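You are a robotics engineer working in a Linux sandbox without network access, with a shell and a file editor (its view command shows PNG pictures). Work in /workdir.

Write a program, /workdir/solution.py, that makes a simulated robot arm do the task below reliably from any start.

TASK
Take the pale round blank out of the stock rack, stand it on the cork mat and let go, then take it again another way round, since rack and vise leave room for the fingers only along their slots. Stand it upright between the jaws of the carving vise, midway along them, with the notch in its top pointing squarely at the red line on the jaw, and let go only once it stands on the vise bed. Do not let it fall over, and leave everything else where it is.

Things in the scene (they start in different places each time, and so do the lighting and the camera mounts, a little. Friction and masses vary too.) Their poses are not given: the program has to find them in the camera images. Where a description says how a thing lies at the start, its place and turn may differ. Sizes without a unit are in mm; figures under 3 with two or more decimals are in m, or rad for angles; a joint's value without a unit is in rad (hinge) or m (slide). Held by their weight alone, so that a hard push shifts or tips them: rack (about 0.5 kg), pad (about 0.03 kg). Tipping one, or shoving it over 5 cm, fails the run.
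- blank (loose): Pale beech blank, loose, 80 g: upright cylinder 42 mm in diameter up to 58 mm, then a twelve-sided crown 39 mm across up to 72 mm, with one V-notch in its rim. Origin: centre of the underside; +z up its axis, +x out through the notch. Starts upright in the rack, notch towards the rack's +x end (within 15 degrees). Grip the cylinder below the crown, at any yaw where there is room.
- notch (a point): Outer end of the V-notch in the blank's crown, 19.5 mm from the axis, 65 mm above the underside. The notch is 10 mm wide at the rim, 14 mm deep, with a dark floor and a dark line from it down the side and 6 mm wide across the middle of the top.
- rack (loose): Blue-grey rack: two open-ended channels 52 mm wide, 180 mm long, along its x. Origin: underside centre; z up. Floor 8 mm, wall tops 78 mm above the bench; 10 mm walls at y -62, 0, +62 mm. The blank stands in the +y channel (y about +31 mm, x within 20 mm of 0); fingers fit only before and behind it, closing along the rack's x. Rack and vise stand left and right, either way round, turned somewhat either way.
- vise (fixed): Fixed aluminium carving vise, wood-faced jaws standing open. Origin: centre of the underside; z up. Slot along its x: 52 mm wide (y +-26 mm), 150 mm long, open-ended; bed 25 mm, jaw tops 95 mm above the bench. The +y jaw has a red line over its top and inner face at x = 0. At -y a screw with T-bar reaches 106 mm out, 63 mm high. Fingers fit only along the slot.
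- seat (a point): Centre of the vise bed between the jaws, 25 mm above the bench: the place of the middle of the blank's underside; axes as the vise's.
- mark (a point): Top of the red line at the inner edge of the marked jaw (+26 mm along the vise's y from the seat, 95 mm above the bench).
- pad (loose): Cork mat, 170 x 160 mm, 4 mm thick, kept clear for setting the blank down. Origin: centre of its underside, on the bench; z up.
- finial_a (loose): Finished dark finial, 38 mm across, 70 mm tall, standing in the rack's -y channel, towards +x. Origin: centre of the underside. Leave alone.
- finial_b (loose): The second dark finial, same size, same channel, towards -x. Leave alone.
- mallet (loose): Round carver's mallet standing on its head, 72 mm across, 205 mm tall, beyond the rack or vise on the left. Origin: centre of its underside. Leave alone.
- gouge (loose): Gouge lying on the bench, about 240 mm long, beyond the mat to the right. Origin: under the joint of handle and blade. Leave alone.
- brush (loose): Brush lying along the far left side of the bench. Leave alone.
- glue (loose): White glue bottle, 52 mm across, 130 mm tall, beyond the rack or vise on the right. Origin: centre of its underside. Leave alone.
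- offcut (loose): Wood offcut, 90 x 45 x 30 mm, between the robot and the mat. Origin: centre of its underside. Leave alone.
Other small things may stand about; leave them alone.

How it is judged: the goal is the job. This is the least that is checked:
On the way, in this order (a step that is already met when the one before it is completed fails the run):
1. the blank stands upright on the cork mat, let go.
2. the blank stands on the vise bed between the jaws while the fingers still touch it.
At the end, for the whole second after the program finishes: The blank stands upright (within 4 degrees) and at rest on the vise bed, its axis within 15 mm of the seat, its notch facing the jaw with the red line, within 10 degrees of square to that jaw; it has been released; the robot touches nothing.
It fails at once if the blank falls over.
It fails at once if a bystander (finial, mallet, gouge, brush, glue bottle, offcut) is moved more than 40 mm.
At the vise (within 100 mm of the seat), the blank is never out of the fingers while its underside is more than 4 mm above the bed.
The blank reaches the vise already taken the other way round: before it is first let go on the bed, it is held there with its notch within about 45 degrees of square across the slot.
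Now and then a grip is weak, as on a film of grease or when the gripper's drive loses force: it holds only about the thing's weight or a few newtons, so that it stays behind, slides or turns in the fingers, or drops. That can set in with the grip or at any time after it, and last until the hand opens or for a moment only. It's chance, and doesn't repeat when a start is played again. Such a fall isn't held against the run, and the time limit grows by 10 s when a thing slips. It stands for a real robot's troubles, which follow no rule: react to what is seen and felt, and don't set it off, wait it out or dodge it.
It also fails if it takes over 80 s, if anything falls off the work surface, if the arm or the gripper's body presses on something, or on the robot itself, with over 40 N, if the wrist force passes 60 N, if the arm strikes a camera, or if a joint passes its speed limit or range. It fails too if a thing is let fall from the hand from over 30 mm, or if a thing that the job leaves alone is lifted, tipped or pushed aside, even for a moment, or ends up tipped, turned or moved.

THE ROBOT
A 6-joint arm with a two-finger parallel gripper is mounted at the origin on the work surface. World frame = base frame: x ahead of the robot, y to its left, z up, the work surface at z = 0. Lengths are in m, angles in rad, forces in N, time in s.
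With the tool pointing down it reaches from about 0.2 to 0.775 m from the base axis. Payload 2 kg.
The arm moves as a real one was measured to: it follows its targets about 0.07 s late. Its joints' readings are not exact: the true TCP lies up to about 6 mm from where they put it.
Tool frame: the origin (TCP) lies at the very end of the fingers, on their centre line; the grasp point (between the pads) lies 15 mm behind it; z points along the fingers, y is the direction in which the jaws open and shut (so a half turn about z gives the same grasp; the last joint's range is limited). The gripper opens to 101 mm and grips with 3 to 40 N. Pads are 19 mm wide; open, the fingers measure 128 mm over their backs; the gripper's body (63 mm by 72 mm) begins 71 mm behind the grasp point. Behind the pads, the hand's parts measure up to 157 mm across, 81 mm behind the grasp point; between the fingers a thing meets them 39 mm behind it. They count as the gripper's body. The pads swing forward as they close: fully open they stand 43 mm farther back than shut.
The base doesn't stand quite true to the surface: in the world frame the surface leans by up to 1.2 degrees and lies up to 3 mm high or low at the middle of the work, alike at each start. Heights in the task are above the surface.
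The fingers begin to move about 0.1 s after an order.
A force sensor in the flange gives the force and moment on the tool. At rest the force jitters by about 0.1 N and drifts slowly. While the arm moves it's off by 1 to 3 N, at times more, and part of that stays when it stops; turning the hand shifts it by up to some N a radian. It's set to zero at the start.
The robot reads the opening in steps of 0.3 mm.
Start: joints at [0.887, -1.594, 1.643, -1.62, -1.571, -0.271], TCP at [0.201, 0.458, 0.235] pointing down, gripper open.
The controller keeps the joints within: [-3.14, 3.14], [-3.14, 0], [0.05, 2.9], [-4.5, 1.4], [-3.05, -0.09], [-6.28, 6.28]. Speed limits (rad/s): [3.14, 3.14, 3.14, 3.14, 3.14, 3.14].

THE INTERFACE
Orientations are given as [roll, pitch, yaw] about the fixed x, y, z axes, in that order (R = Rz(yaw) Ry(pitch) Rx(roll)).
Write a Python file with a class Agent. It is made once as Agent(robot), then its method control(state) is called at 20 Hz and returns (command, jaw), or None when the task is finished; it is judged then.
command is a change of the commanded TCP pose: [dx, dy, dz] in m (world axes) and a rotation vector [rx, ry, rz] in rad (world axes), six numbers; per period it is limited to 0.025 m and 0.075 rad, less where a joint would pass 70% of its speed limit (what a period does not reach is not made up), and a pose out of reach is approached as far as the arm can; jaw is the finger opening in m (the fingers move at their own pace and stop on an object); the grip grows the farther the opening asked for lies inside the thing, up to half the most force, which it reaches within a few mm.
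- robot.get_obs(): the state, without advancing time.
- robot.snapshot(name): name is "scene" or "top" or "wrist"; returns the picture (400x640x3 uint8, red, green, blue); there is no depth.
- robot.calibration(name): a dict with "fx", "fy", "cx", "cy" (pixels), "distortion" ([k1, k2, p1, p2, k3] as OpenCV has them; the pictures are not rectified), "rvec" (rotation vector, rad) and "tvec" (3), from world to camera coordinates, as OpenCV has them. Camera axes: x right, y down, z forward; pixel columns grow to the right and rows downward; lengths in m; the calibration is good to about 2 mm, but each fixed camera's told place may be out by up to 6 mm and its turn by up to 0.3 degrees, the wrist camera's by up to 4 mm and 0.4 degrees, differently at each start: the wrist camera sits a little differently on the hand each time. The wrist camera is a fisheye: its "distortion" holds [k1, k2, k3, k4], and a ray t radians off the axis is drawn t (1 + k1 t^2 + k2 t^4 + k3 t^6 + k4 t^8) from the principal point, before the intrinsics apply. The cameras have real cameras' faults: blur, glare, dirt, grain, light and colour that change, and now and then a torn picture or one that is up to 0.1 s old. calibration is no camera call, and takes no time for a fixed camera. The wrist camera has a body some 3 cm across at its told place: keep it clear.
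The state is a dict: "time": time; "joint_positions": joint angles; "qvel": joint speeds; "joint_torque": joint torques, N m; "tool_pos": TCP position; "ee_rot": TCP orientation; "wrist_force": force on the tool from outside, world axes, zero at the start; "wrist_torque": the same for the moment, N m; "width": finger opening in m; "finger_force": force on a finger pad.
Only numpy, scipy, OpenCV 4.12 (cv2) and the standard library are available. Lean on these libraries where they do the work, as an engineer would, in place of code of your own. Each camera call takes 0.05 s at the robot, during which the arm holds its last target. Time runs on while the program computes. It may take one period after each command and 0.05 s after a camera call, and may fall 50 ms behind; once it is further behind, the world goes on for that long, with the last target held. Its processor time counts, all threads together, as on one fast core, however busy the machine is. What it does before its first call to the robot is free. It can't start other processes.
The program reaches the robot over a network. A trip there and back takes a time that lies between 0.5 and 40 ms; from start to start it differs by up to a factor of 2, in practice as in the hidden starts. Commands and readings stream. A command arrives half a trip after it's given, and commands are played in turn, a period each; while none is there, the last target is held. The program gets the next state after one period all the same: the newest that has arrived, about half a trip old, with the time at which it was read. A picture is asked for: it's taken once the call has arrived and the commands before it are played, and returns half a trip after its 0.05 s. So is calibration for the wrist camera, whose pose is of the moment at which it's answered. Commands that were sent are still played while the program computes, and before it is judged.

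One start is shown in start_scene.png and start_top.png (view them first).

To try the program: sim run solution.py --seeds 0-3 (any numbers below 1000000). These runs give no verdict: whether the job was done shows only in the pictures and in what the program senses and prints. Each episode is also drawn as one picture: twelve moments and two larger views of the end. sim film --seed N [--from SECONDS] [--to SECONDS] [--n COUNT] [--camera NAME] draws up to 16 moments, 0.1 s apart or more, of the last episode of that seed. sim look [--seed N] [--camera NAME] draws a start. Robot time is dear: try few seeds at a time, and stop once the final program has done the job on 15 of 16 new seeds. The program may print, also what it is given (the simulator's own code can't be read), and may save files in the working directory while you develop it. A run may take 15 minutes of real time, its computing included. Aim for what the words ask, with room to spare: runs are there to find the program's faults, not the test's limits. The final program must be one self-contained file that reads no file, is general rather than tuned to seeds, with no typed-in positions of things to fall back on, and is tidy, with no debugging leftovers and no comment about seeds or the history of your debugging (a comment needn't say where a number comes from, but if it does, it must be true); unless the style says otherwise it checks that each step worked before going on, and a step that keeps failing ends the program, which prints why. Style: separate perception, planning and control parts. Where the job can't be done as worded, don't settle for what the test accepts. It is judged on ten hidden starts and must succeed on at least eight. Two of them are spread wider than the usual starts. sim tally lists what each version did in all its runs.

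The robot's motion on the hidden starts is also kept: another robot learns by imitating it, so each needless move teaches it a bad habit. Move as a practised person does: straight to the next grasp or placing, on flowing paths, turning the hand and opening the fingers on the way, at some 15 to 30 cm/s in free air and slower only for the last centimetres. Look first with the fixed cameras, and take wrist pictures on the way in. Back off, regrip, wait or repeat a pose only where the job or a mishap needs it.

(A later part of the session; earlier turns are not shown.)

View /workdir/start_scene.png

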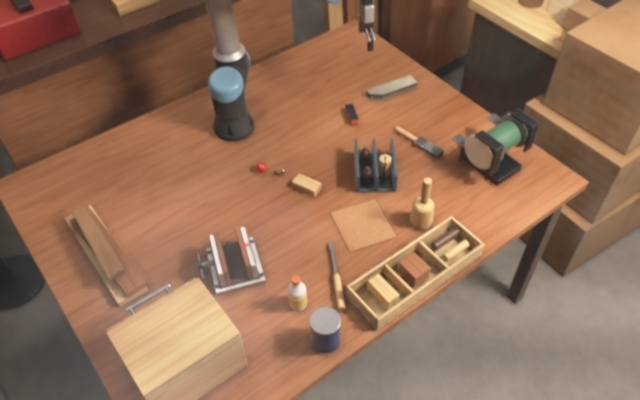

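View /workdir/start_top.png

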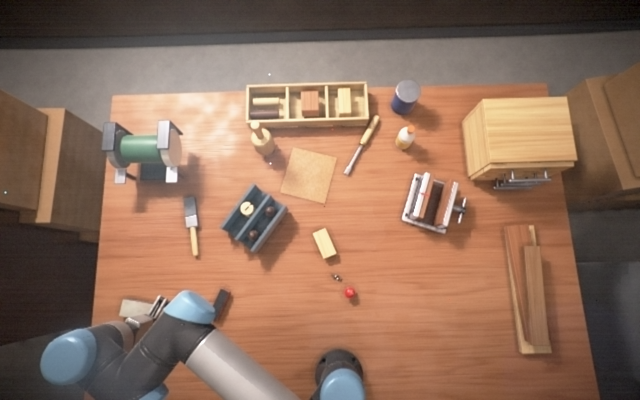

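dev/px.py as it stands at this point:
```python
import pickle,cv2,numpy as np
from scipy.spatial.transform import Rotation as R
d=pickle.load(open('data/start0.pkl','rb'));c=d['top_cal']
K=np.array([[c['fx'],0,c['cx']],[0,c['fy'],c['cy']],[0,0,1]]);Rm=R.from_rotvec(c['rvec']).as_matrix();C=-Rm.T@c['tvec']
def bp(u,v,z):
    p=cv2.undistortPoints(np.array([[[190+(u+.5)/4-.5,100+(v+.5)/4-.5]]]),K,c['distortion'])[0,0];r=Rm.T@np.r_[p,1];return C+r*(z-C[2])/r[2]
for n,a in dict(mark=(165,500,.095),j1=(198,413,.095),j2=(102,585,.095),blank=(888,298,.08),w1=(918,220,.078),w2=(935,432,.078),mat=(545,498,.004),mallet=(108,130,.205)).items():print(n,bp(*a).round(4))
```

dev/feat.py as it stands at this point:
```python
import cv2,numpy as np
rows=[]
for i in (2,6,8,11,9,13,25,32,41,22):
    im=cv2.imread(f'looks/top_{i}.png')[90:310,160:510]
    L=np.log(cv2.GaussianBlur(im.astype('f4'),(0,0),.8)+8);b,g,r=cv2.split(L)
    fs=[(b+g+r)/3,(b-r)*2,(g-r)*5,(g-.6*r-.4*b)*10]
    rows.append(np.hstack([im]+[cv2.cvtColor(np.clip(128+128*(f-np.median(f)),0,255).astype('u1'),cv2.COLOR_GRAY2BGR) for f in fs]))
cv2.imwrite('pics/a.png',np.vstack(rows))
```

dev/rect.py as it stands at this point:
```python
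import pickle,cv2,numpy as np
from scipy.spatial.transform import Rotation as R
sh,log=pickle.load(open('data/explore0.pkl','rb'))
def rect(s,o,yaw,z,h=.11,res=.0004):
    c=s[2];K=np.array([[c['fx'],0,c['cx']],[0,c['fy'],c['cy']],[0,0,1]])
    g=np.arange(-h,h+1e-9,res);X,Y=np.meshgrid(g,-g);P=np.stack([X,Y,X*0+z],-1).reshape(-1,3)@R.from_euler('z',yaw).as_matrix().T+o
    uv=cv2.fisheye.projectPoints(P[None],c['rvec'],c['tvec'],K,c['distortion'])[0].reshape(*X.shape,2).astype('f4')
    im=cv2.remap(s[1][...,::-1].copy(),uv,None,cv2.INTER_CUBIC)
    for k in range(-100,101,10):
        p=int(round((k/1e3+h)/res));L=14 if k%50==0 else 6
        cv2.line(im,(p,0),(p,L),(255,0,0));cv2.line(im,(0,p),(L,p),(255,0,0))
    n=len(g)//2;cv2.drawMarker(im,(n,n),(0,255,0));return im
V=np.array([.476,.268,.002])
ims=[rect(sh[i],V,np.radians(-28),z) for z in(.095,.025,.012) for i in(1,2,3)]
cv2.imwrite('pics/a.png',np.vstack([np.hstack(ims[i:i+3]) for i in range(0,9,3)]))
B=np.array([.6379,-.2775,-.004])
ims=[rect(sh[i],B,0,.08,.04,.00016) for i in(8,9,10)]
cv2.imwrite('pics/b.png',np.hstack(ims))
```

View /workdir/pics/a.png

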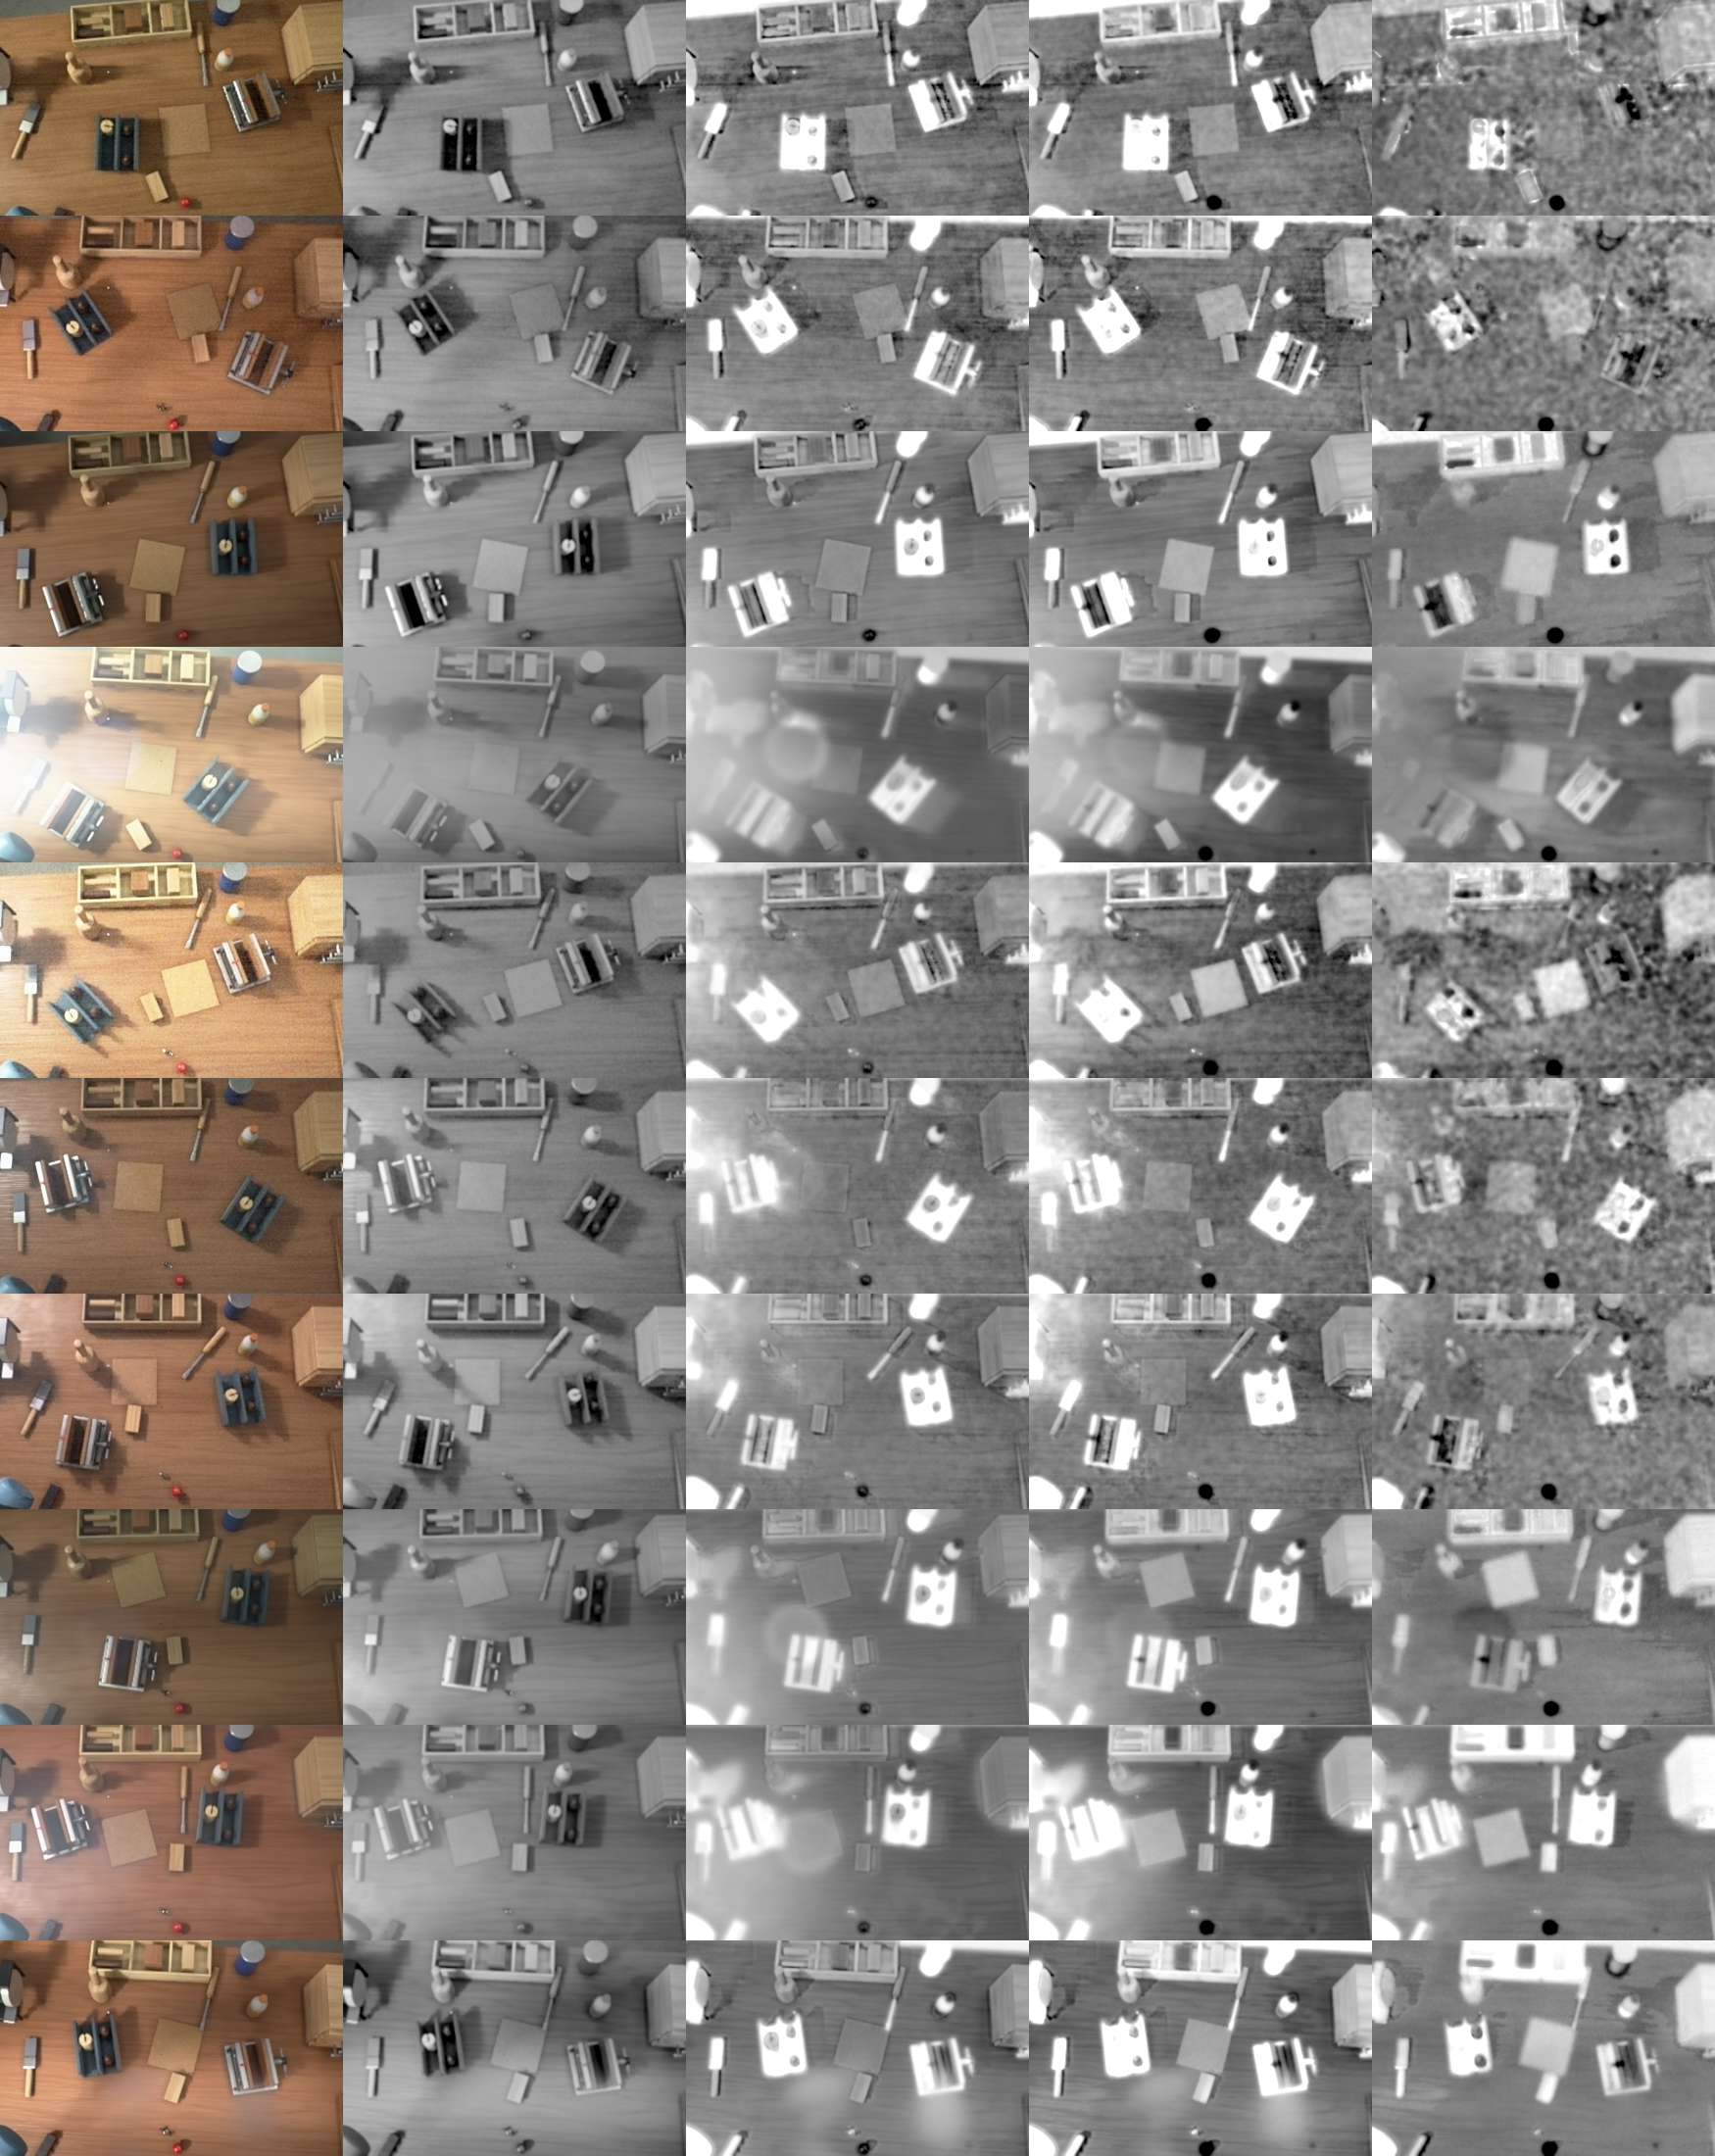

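```bash
cd /workdir; cat > dev/p1.py <<'E'
"""Move the blank from the rack, by way of a regrip on the cork mat, into the vise.

Three parts: perception (pictures to poses), planning (poses to strokes of the
hand) and control (playing the strokes, feeling for contact, running the job).
A pose is an array [x, y, z, yaw] in the world frame; the hand always points down.
"""
from collections import namedtuple

import cv2
import numpy as np
from scipy.optimize import least_squares
from scipy.spatial.transform import Rotation

cv2.setNumThreads(1)

MM = 1e-3
DEG = np.pi / 180
UP = np.array([0.0, 0.0, 1.0, 0.0])

BLANK_RADIUS, CROWN_RADIUS, BLANK_HEIGHT = 21 * MM, 19.5 * MM, 72 * MM
RACK_FLOOR, RACK_TOP, CHANNEL_Y = 8 * MM, 78 * MM, 31 * MM
VISE_BED, VISE_TOP = 25 * MM, 95 * MM
MAT_TOP = 4 * MM

# How the robot's base stands to the bench: height = offset + slope . (x, y).
BENCH_OFFSET, BENCH_SLOPE = 1.2 * MM, np.array([-0.0045, 0.012])


class Failure(Exception):
    """The job cannot go on; the message says why."""


def bench_height(place):
    return BENCH_OFFSET + BENCH_SLOPE @ place[:2]


def wrap(angle):
    return (angle + np.pi) % (2 * np.pi) - np.pi


def turn(yaw):
    return Rotation.from_rotvec([0.0, 0.0, yaw]).as_matrix()


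def to_world(pose, points):
    return np.asarray(points) @ turn(pose[3]).T + pose[:3]


def to_local(pose, points):
    return (np.asarray(points) - pose[:3]) @ turn(pose[3])


# ----------------------------------------------------------------- perception

# Mixes of log red, green and blue that rise across an edge.
BRIGHT = np.array([1.0, 1.0, 1.0]) / 3
YELLOW = np.array([-3.0, 3.0, 0.0])
GREY = np.array([-1.5, 0.75, 0.75])
MIXES = np.array([BRIGHT, YELLOW, GREY], np.float32)


class View:
    """One picture, in log colour, with the camera that took it."""

    def __init__(self, image, lens, rotation, centre):
        self.colour = np.log(image.astype(np.float32) + 12)
        self.matrix = np.array([[lens["fx"], 0, lens["cx"]], [0, lens["fy"], lens["cy"]], [0, 0, 1]])
        self.distortion = np.asarray(lens["distortion"], float)
        self.optics = cv2.fisheye if len(self.distortion) == 4 else cv2
        self.rotation, self.centre = rotation, centre

    def project(self, points):
        rays = (np.reshape(points, (-1, 3)) - self.centre) @ self.rotation
        pixels = self.optics.projectPoints(rays[None], np.zeros(3), np.zeros(3), self.matrix, self.distortion)[0]
        return pixels.reshape(np.shape(points)[:-1] + (2,)).astype(np.float32)

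    def plan_view(self, pose, half, step):
        """The level plane through pose, from above: columns along its x, rows along its y."""
        nx, ny = np.round(np.broadcast_to(half, 2) / step).astype(int)
        corner = to_world(pose, [-nx * step, -ny * step, 0.0])
        to_ray = self.rotation.T @ np.c_[turn(pose[3])[:, :2] * step, corner - self.centre]
        maps = self.optics.initUndistortRectifyMap(
            self.matrix, self.distortion, np.linalg.inv(to_ray), np.eye(3), (2 * nx + 1, 2 * ny + 1), cv2.CV_32FC1)
        return cv2.remap(self.colour, *maps, cv2.INTER_CUBIC, borderMode=cv2.BORDER_REPLICATE)


def camera_pose(calibration):
    """Camera-to-world rotation and the camera's place."""
    rotation = Rotation.from_rotvec(np.ravel(calibration["rvec"])).as_matrix().T
    return rotation, -rotation @ np.ravel(calibration["tvec"])


class Outline:
    """The level edges of a thing that is symmetric about its x and y axes, cut into short pieces.

    An edge is (axis it crosses, where, from, to, height, mix, side on which the mix is higher),
    and a solid is (half length, y from, y to, height); both in mm, for the +x +y quarter.
    """
    PIECE = 10.0

    def __init__(self, edges, solids=()):
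        points, normals, mixes, self.ids = [], [], [], []
        for k, (axis, at, start, end, height, mix, side) in enumerate(edges):
            count = max(1, round((end - start) / self.PIECE))
            for along in start + (np.arange(count) + 0.5) * (end - start) / count:
                point = [at, along, height] if axis == "x" else [along, at, height]
                normal = [side, 0, 0] if axis == "x" else [0, side, 0]
                for mirror in ([1, 1, 1], [1, -1, 1], [-1, 1, 1], [-1, -1, 1]):
                    points.append(np.multiply(point, mirror) * MM)
                    normals.append(np.multiply(normal, mirror))
                    mixes.append(mix); self.ids.append(k)
        self.points, self.normals, self.mixes = np.array(points), np.array(normals, float), np.array(mixes)
        self.ids = np.array(self.ids)
        self.solids = [np.array([[-x, min(s * y0, s * y1), 0], [x, max(s * y0, s * y1), z]]) * MM
                       for x, y0, y1, z in solids for s in (1, -1)]

    def visible(self, eye):
        """Which pieces the thing itself does not hide from eye, given in its own frame."""
        rays = eye - self.points
        seen = np.ones(len(rays), bool)
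        for box in self.solids:
            cuts = (box[:, None] + [[[MM]], [[-MM]]] - self.points) / (rays + 1e-12)
            seen &= np.maximum(cuts.min(0).max(1), 0) > cuts.max(0).min(1)
        return seen


RACK = Outline([("y", 67, 0, 90, 78, GREY, -1), ("y", 57, 0, 90, 78, BRIGHT, 1), ("y", 5, 0, 90, 78, BRIGHT, -1),
                ("x", 90, 0, 67, 4, GREY, -1), ("y", 67, 0, 90, 4, GREY, -1)],
               [(90, 57, 67, 78), (90, 0, 5, 78)])
VISE = Outline([("y", 26, 0, 75, 95, BRIGHT, 1), ("y", 40, 0, 73, 95, GREY, 1), ("x", 75, 26, 40, 95, BRIGHT, -1),
                ("x", 75, 0, 26, 25, BRIGHT, 1), ("y", 26, 0, 75, 25, BRIGHT, 1),
                ("x", 87, 0, 75, 12, GREY, -1), ("y", 75, 0, 87, 12, GREY, -1)],
               [(75, 26, 54, 95)])
MAT = Outline([("x", 85, 0, 80, 4, YELLOW, -1), ("y", 80, 0, 85, 4, YELLOW, -1),
               ("x", 85, 0, 80, 4, BRIGHT, -1), ("y", 80, 0, 85, 4, BRIGHT, -1)])

Fit = namedtuple("Fit", "pose quality")


def soften(slope, size, knee):
    """Scale slopes so that strong edges count no more than clear ones."""
    return slope / (size + knee)


def search_outline(view, outline, count=3):
    """The best few places for an outline anywhere within the arm's reach, roughly."""
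    step, radius = 5 * MM, 24
    middle, half = np.array([0.52, 0.0]), np.array([0.26, 0.45])
    kinds = np.c_[outline.points[:, 2], outline.mixes]
    yaws = np.arange(-90, 90, 6) * DEG
    scores = 0
    for kind in np.unique(kinds, axis=0):
        plane = np.r_[middle, bench_height(middle) + kind[0], 0.0]
        picture = view.plan_view(plane, half + radius * step, step) @ kind[1:].astype(np.float32)
        slope = np.dstack([cv2.Sobel(picture, -1, *order, scale=1 / 8) for order in ((1, 0), (0, 1))])
        slope = cv2.GaussianBlur(soften(slope, np.linalg.norm(slope, axis=2, keepdims=True), 0.04), (0, 0), 0.7)
        windows = np.lib.stride_tricks.sliding_window_view(
            slope.transpose(2, 0, 1).copy(), np.subtract(slope.shape[:2], 2 * radius), axis=(1, 2))
        chosen = (kinds == kind).all(1)
        layer = np.zeros((len(yaws),) + windows.shape[3:], np.float32)
        for score, yaw in zip(layer, yaws):
            cells = np.round(outline.points[chosen] @ turn(yaw).T / step).astype(int) + radius
            for (i, j, _), normal in zip(cells, outline.normals[chosen] @ turn(yaw).T):
                cv2.scaleAdd(windows[0, j, i], normal[0], score, score)
                cv2.scaleAdd(windows[1, j, i], normal[1], score, score)
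        scores = scores + layer
    found = []
    for _ in range(count):
        k, j, i = np.unravel_index(scores.argmax(), scores.shape)
        place = middle - half + step * np.array([i, j])
        found.append(np.r_[place, bench_height(place), yaws[k]])
        scores[:, max(j - 2, 0):j + 3, max(i - 2, 0):i + 3] = -np.inf
    return found


def edge_profiles(view, outline, pose, offsets, hidden):
    """The rise of each visible piece's mix at offsets across it, and how a change of pose moves the piece."""
    eye = to_local(pose, view.centre)
    seen = outline.visible(eye)
    if hidden is not None:
        pixels = view.project(to_world(pose, outline.points))
        seen &= [cv2.pointPolygonTest(hidden, tuple(map(float, p)), False) < 0 for p in pixels]
    points, normals = outline.points[seen], outline.normals[seen]
    along = np.cross(normals, [0, 0, 1])
    middle, across, aside = (view.project(to_world(pose, points + shift * MM)) for shift in (0, normals, along))
    line = middle[:, None] + (across - middle)[:, None] * (offsets / MM).astype(np.float32)[:, None]
    colour = np.mean([cv2.remap(view.colour, line + (aside - middle)[:, None] * k, None, cv2.INTER_CUBIC)
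                      for k in (-4, -2, 0, 2, 4)], axis=0)
    pixel = MM / np.linalg.norm(across - middle, axis=1, keepdims=True)
    rise = np.gradient(np.einsum("pok,pk->po", colour, outline.mixes[seen]), offsets, axis=1) * pixel
    rays = points - eye
    jacobian = np.c_[normals[:, :2], -(normals * rays).sum(1) / rays[:, 2], np.cross(points, normals)[:, 2]]
    global DBG; DBG = dict(ids=outline.ids[seen], points=points, normals=normals)
    return rise, jacobian


def fit_outline(view, outline, pose, reach, spread_z, hidden=None):
    """Settle an outline on the picture's edges within reach of pose; quality is their mean clarity, up to 1."""
    grain = 0.5 * MM
    offsets = np.arange(-70, 71) * grain

    def moved(pose, change):
        return np.r_[to_world(pose, change[:3]), pose[3] + change[3]]

    rise, jacobian = edge_profiles(view, outline, pose, offsets, hidden)
    shifts = np.arange(-reach, reach + grain, 1.5 * MM)
    changes = np.stack(np.meshgrid(shifts, shifts, 0, np.arange(-3, 3.1, 1.5) * DEG), -1).reshape(-1, 4)
    cells = np.round((changes @ jacobian.T - offsets[0]) / grain).astype(int)
    votes = soften(rise, abs(rise), 0.05)[np.arange(len(rise)), cells].sum(1)
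    start_z, pose = pose[2], moved(pose, changes[votes.argmax()])
    for span in (8, 5):
        offsets = np.arange(-span, span + 1) * grain
        rise, jacobian = edge_profiles(view, outline, pose, offsets, hidden)
        peak = rise.argmax(1)
        strength = np.maximum(rise.max(1), 0) * (abs(peak - span) < span)
        weight = soften(strength, strength, 0.05)
        DBG.update(weight=weight, off=offsets[peak])

        def misfit(change):
            prior = [change[0] / reach, change[1] / reach, (pose[2] + change[2] - start_z) / spread_z, change[3] / DEG / 3]
            return np.r_[weight * (jacobian @ change - offsets[peak]) / (0.7 * MM), prior]

        pose = moved(pose, least_squares(misfit, np.zeros(4), loss="soft_l1", x_scale=[MM, MM, MM, DEG], ftol=1e-3).x)
    return Fit(pose, weight.mean())


def find_outline(view, outline):
    fits = [fit_outline(view, outline, pose, 6 * MM, 0.3 * MM) for pose in search_outline(view, outline)]
    return max(fits, key=lambda fit: fit.quality)
E
cat > dev/t1.py <<'E'
import sys,pickle,time,glob;sys.path.insert(0,'dev')
from p1 import *
cal=pickle.load(open('data/start0.pkl','rb'))['top_cal']
tiles=[]
for i in range(2,71):
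    im=cv2.imread(f'looks/top_{i}.png');v=View(im[...,::-1],cal,*camera_pose(cal));t=time.process_time()
    out=cv2.resize(im,None,fx=1,fy=1);s=''
    for o,c in((RACK,(0,255,0)),(VISE,(255,0,255)),(MAT,(255,0,0))):
        f=find_outline(v,o);s+=' | %s %4.0f q%.2f'%((f.pose[:2]*1e3).round(),f.pose[3]/DEG,f.quality)
        for p in v.project(to_world(f.pose,o.points[o.points[:,2]==o.points[:,2].max()])):out[int(p[1]+.5),int(p[0]+.5)]=c
    print(i,s,'%.2f'%(time.process_time()-t));tiles.append(out[110:290,190:490])
tiles+=[tiles[0]*0]*3
for k,n in enumerate('ab'):cv2.imwrite(f'pics/{n}.png',np.vstack([np.hstack(tiles[i:i+6]) for i in range(36*k,36*k+36,6)]))
E
OPENBLAS_NUM_THREADS=1 python3 dev/t1.py
```

View /workdir/pics/a.png

View /workdir/pics/b.png

```text
2  | [466. 147.]   -2 q0.64 | [ 590. -304.]   16 q0.47 | [508. -75.]    4 q0.78 0.27
3  | [413. 236.]  -22 q0.55 | [ 565. -313.]    2 q0.48 | [630. -17.]   11 q0.65 0.31
4  | [ 515. -352.]  -11 q0.41 | [573. 281.]  -31 q0.58 | [576. 287.]  -31 q0.67 0.29
5  | [594. 215.]   -7 q0.57 | [ 533. -335.]   -8 q0.49 | [643.  17.]   10 q0.70 0.27
6  | [591. 272.]   33 q0.57 | [ 437. -314.]  -27 q0.70 | [ 622. -114.]   14 q0.63 0.26
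7  | [ 431. -380.]  -45 q0.60 | [548. 295.]  -16 q0.53 | [550. 302.]  -15 q0.70 0.29
8  | [ 541. -232.]   -1 q0.56 | [368. 299.]   20 q0.61 | [486.  18.]  -13 q0.75 0.29
9  | [453. 272.]   43 q0.51 | [ 593. -271.]   18 q0.53 | [520. -94.]   14 q0.78 0.25
10  | [ 448. -178.]   41 q0.48 | [650. 289.]  -23 q0.51 | [641.  47.]   -2 q0.79 0.24
11  | [ 452. -171.]  -42 q0.44 | [385. 299.]  -32 q0.35 | [538.  40.]  -10 q0.33 0.26
12  | [426. 180.]   -3 q0.65 | [ 601. -243.]  -15 q0.61 | [687. 139.]  -12 q0.82 0.29
13  | [ 491. -295.]  -35 q0.51 | [592. 339.]   14 q0.53 | [584.  81.]   -6 q0.72 0.26
14  | [ 392. -310.]  -58 q0.48 | [665. 269.]   18 q0.51 | [556. -45.]  -18 q0.75 0.26
15  | [ 513. -305.]    2 q0.56 | [532. 311.]  -30 q0.51 | [533. 318.]  -29 q0.73 0.42
16  | [534. 268.]   33 q0.57 | [ 497. -355.]  -15 q0.56 | [ 499. -362.]  -15 q0.58 0.36
17  | [ 480. -176.]    5 q0.57 | [556. 185.]  -10 q0.69 | [693. -36.]   12 q0.77 0.35
18  | [445. 281.]    5 q0.53 | [ 514. -279.]  -27 q0.54 | [ 514. -285.]  -27 q0.62 0.34
19  | [498. 198.]  -29 q0.59 | [ 527. -194.]   17 q0.56 | [583. -16.]   -9 q0.63 0.34
20  | [ 554. -346.]  -24 q0.53 | [387. 177.]    4 q0.61 | [621.  -7.]   -8 q0.70 0.33
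21  | [ 557. -240.]    2 q0.56 | [384. 103.]  -15 q0.65 | [604.  11.]   -0 q0.72 0.36
22  | [586. 215.]    8 q0.72 | [ 505. -297.]    7 q0.59 | [586. -47.]  -16 q0.74 0.33
23  | [ 479. -234.]   -1 q0.52 | [526. 329.]  -24 q0.50 | [594.  61.]   12 q0.79 0.28
24  | [579. 280.]   -3 q0.64 | [ 558. -308.]   -2 q0.57 | [683.  91.]  -18 q0.78 0.24
25  | [ 585. -255.]    6 q0.53 | [444. 271.]   -9 q0.54 | [449. 278.]   -9 q0.51 0.31
26  | [464. 318.]   37 q0.53 | [ 431. -179.]    8 q0.50 | [629.  -5.]  -17 q0.72 0.24
27  | [505. 256.]   -3 q0.62 | [ 464. -200.]  -12 q0.57 | [682.  54.]    8 q0.78 0.25
28  | [ 452. -240.]   44 q0.51 | [558. 338.]  -33 q0.57 | [578. -39.]  -21 q0.75 0.27
29  | [ 425. -343.]   -2 q0.59 | [617. 317.]  -21 q0.69 | [572. -75.]    2 q0.76 0.26
30  | [ 485. -233.]  -29 q0.51 | [583. 197.]    4 q0.65 | [569.   3.]   -4 q0.75 0.36
31  | [591. 197.]  -28 q0.53 | [ 419. -320.]    3 q0.42 | [638.  -4.]   10 q0.75 0.33
32  | [ 641. -281.]  -10 q0.58 | [426. 126.]   -9 q0.59 | [717.  82.]   14 q0.69 0.25
33  | [ 443. -304.]  -52 q0.55 | [658. 263.]  -14 q0.66 | [566.  39.]  -14 q0.73 0.32
34  | [ 464. -185.]   11 q0.52 | [566. 339.]    9 q0.60 | [550.  18.]   -7 q0.71 0.24
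35  | [ 482. -210.]    5 q0.60 | [454. 305.]   25 q0.66 | [574.  53.]   -7 q0.71 0.25
36  | [ 634. -280.]   33 q0.55 | [430. 197.]    2 q0.66 | [554. -82.]    9 q0.77 0.24
37  | [456. 119.]  -22 q0.64 | [ 510. -355.]   12 q0.60 | [ 553. -142.]   10 q0.72 0.25
38  | [ 483. -352.]  -24 q0.48 | [428. 186.]    5 q0.68 | [704.   5.]  -15 q0.67 0.24
39  | [456. 267.]  -18 q0.56 | [ 520. -253.]   -8 q0.54 | [656.  -6.]   12 q0.59 0.26
40  | [514. 188.]  -30 q0.58 | [ 560. -316.]  -27 q0.67 | [615. -42.]   -6 q0.75 0.25
41  | [ 624. -193.]   -8 q0.55 | [597. 349.]   17 q0.52 | [566. 114.]   13 q0.67 0.26
42  | [ 446. -326.]   19 q0.60 | [424. 258.]   17 q0.68 | [643.  93.]   15 q0.69 0.25
43  | [ 482. -226.]  -31 q0.44 | [420. 290.]   16 q0.67 | [659.  66.]   13 q0.75 0.29
44  | [ 538. -235.]  -15 q0.58 | [448. 246.]   29 q0.59 | [582. -51.]   -8 q0.62 0.28
45  | [ 544. -274.]    6 q0.64 | [618. 144.]  -14 q0.71 | [533. -42.]  -11 q0.77 0.37
46  | [ 582. -345.]   -9 q0.55 | [592. 184.]    6 q0.61 | [651. -40.]    4 q0.76 0.35
47  | [ 555. -188.]    6 q0.55 | [519. 188.]   26 q0.59 | [670.  25.]   14 q0.70 0.36
48  | [ 409. -221.]   -2 q0.60 | [495. 306.]  -13 q0.65 | [495. 311.]  -13 q0.72 0.36
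49  | [ 413. -190.]  -49 q0.48 | [389. 237.]  -21 q0.57 | [546.   2.]    5 q0.65 0.36
50  | [ 456. -240.]    4 q0.59 | [520. 254.]   25 q0.59 | [600.  11.]  -11 q0.72 0.25
51  | [519. 270.]  -38 q0.55 | [ 443. -301.]  -27 q0.63 | [543. -93.]    5 q0.81 0.27
52  | [494. 228.]  -32 q0.66 | [ 408. -288.]  -24 q0.67 | [ 648. -101.]    6 q0.79 0.25
53  | [447. 304.]   -4 q0.62 | [ 552. -218.]    6 q0.54 | [611. -10.]   -6 q0.73 0.25
54  | [583. 336.]  -38 q0.53 | [ 432. -184.]    3 q0.45 | [637. -30.]   -8 q0.76 0.25
55  | [584. 187.]    5 q0.59 | [ 529. -215.]  -16 q0.50 | [593. -20.]   -7 q0.78 0.26
56  | [ 491. -316.]  -11 q0.52 | [535. 275.]   14 q0.55 | [599.  57.]    4 q0.60 0.24
57  | [ 552. -252.]    1 q0.54 | [624. 140.]  -12 q0.62 | [565. -70.]   -2 q0.78 0.25
58  | [ 498. -282.]  -47 q0.49 | [417. 199.]  -15 q0.63 | [416. 196.]  -15 q0.66 0.25
59  | [514. 222.]    4 q0.64 | [ 453. -283.]   -6 q0.50 | [575. -51.]   13 q0.78 0.26
60  | [ 528. -301.]   24 q0.51 | [532. 260.]    2 q0.58 | [533. 260.]    0 q0.46 0.24
61  | [408. 322.]   19 q0.58 | [ 516. -230.]   11 q0.49 | [536.   0.]  -13 q0.71 0.25
62  | [557. 296.]   22 q0.54 | [ 550. -203.]   -8 q0.57 | [663.  71.]   -9 q0.72 0.32
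63  | [387. 292.]   16 q0.68 | [ 527. -301.]    6 q0.62 | [529. -53.]   -2 q0.77 0.28
64  | [483. 119.]   -9 q0.67 | [ 510. -332.]    7 q0.64 | [ 594. -122.]   10 q0.73 0.29
65  | [ 526. -257.]  -10 q0.66 | [519. 229.]  -21 q0.61 | [622.   4.]   12 q0.74 0.27
66  | [ 579. -264.]    6 q0.63 | [422. 238.]  -24 q0.63 | [647.  81.]   10 q0.76 0.29
67  | [396. 219.]   14 q0.68 | [ 422. -282.]  -11 q0.69 | [584.  -6.]  -11 q0.73 0.28
68  | [ 389. -182.]   -1 q0.63 | [413. 247.]   -3 q0.64 | [413. 245.]   -3 q0.64 0.29
69  | [ 585. -194.]   17 q0.55 | [437. 220.]   12 q0.68 | [666.  96.]   12 q0.74 0.38
70  | [ 583. -292.]  -52 q0.54 | [441. 265.]   28 q0.69 | [615.  -5.]   -9 q0.74 0.37
```

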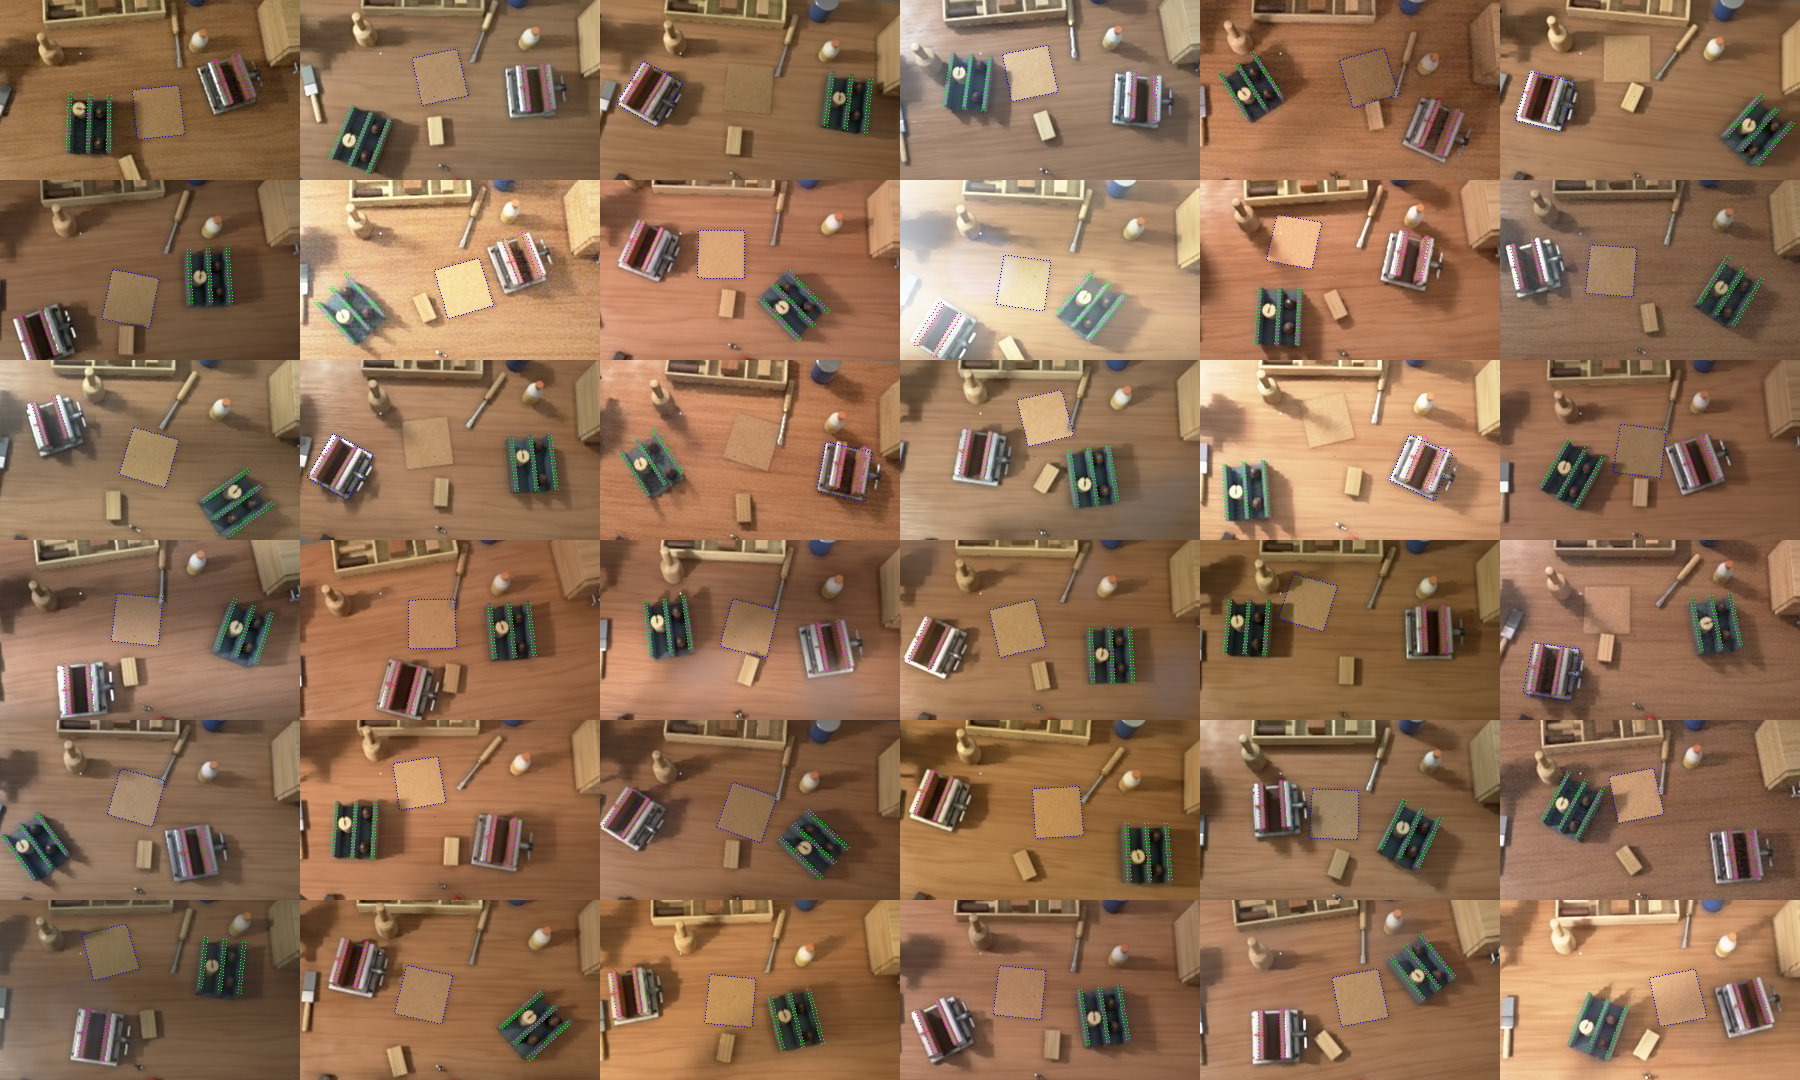

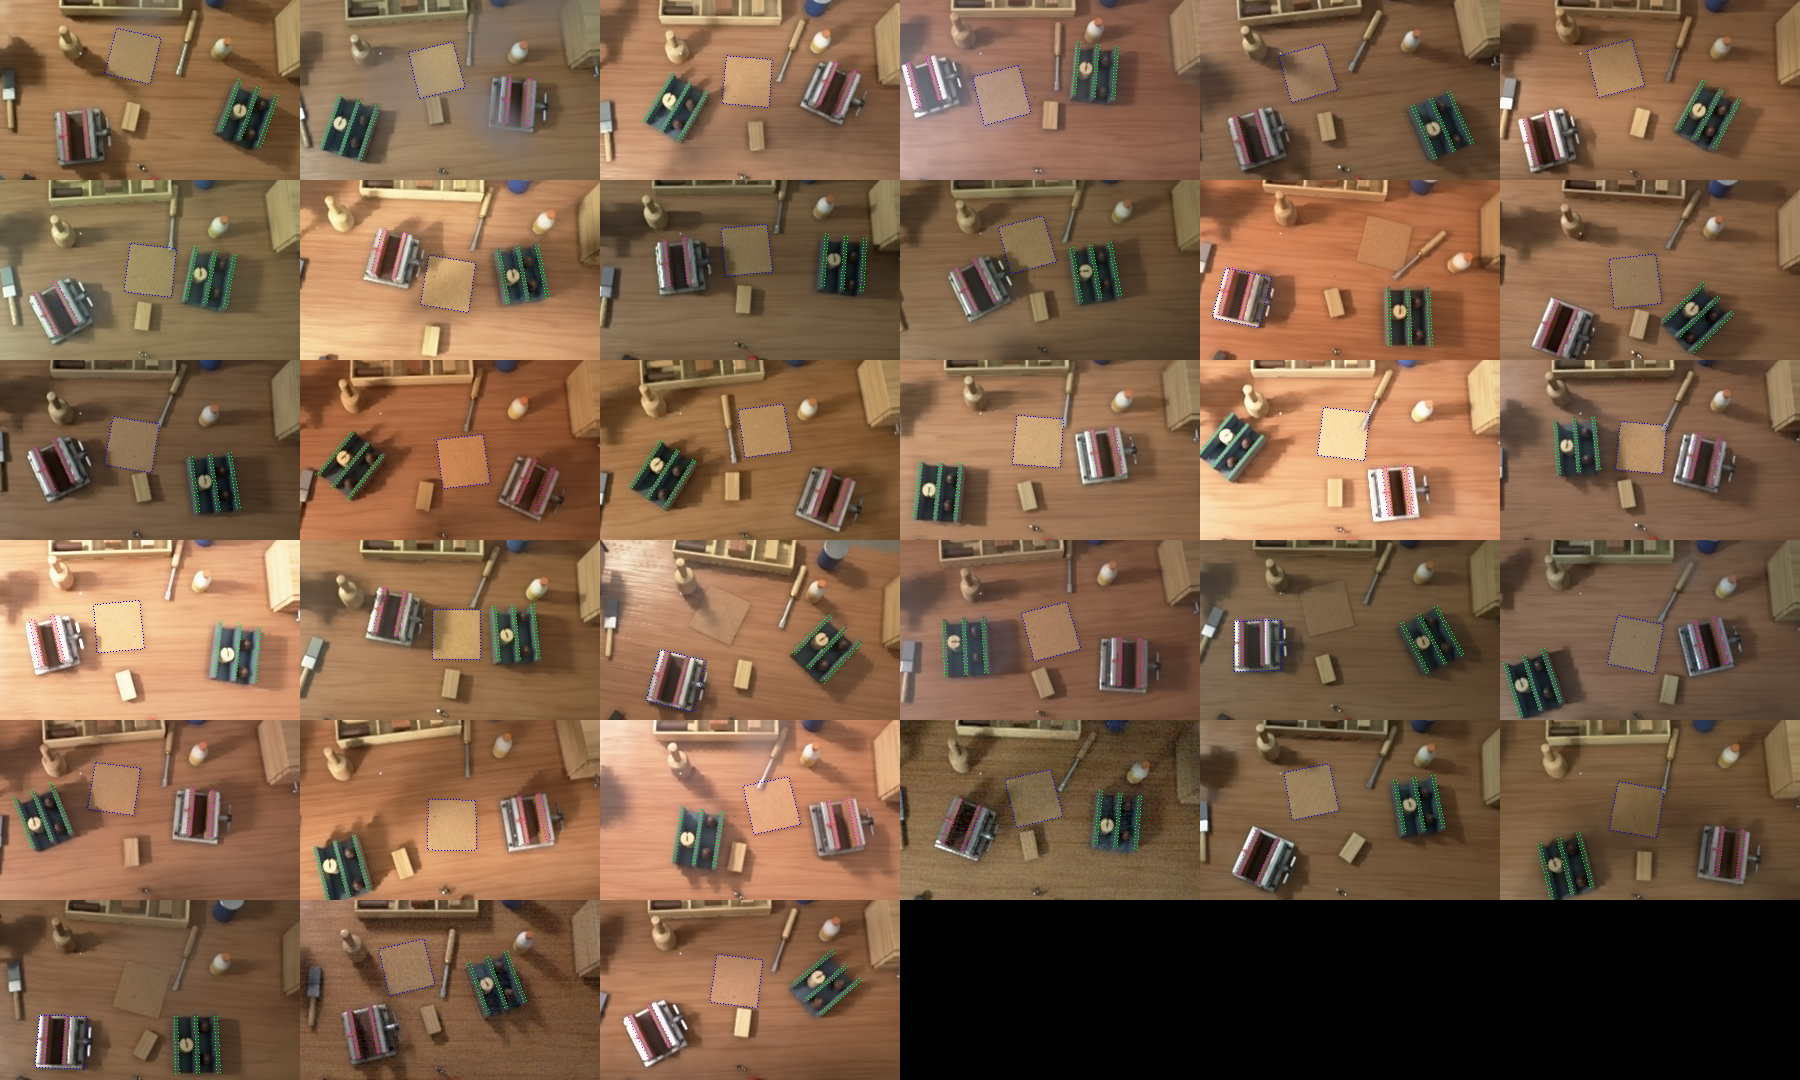

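```bash
cd /workdir; cat > dev/plot.py <<'E'
import cv2,numpy as np
def plot(t,series,fn,W=1800,H=230):
    out=[]
    for name,y in series:
        y=np.array(y,float).reshape(len(t),-1);im=np.full((H,W,3),255,'u1');lo,hi=y.min(),y.max()+1e-9
        X=((np.array(t)-t[0])/(t[-1]-t[0])*(W-1)).astype(int)
        for s in range(int(t[0])+1,int(t[-1])+1):
            x=int((s-t[0])/(t[-1]-t[0])*(W-1));cv2.line(im,(x,0),(x,H),(225,225,225));cv2.putText(im,str(s),(x,H-3),0,.4,(0,0,0))
        for k,c in zip(range(y.shape[1]),[(0,0,220),(0,150,0),(220,0,0),(0,0,0)]):
            cv2.polylines(im,[np.c_[X,(H-15-(y[:,k]-lo)/(hi-lo)*(H-30))].astype('i4')],False,c,1,cv2.LINE_AA)
        cv2.putText(im,'%s [%.3f, %.3f]'%(name,lo,hi),(5,14),0,.5,(0,0,0));im[-1]=0;out.append(im)
    cv2.imwrite(fn,np.vstack(out))
E
python3 -c "
import sys;sys.path.insert(0,'dev')
from plot import *;import pickle
sh,log=pickle.load(open('data/explore0.pkl','rb'))
S=[l[0] for l in log];t=[s['time'] for s in S]
plot(t,[('z',[s['tool_pos'][2] for s in S]),('fxy',[s['wrist_force'][:2] for s in S]),('fz',[np.clip(s['wrist_force'][2],-6,8) for s in S]),('err',[l[1]-l[0]['tool_pos'] for l in log]),('w',[[l[0]['width'],l[3]] for l in log])],'pics/a.png')
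for l in log[275:300]:print(l[0]['time'],l[1][2].round(4),l[0]['tool_pos'][2].round(4),l[0]['wrist_force'].round(2))
"
```

View /workdir/pics/a.png

```text
14.1417 0.0494 0.0213 [  0.14 -16.57  -3.58]
14.1917 0.0707 0.0382 [ -0.23 -17.7   -2.62]
14.2417 0.0921 0.0584 [ -0.04 -18.13  -1.71]
14.2917 0.1115 0.0799 [  0.28 -16.98   0.08]
14.3417 0.1268 0.1005 [  0.18 -17.58   0.88]
14.3917 0.1366 0.1183 [  0.29 -18.47   1.38]
14.4417 0.14 0.1313 [  0.23 -17.28   0.67]
14.4917 0.14 0.1385 [  0.94 -16.86   2.06]
14.5417 0.14 0.1406 [  1.42 -16.57   0.13]
14.5917 0.14 0.1404 [  2.63 -15.99  -0.93]
14.6417 0.14 0.14 [  2.44 -16.57  -1.08]
14.6917 0.14 0.1398 [  2.04 -16.49  -0.63]
14.7417 0.14 0.1398 [  1.49 -17.27  -0.47]
14.7917 0.14 0.1399 [  1.14 -17.44   0.23]
14.8417 0.14 0.14 [ -0.6  -16.48  -1.45]
14.8917 0.14 0.1401 [ -0.67 -18.56  -0.94]
14.9417 0.14 0.1402 [ -1.5  -18.69  -0.35]
14.9917 0.14 0.1402 [ -1.97 -18.62   0.14]
15.0417 0.14 0.1402 [ -2.68 -19.15  -0.11]
15.0917 0.14 0.1403 [ -2.58 -17.97   0.35]
15.1417 0.1362 0.1402 [ -2.49 -18.31   0.53]
15.1917 0.1254 0.1382 [  0.18 -17.57   3.3 ]
15.2417 0.1088 0.1312 [  0.57 -17.09   2.79]
15.2917 0.0884 0.1181 [  0.35 -17.16   2.21]
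15.3417 0.0666 0.0999 [ -0.62 -18.03  -0.06]
```

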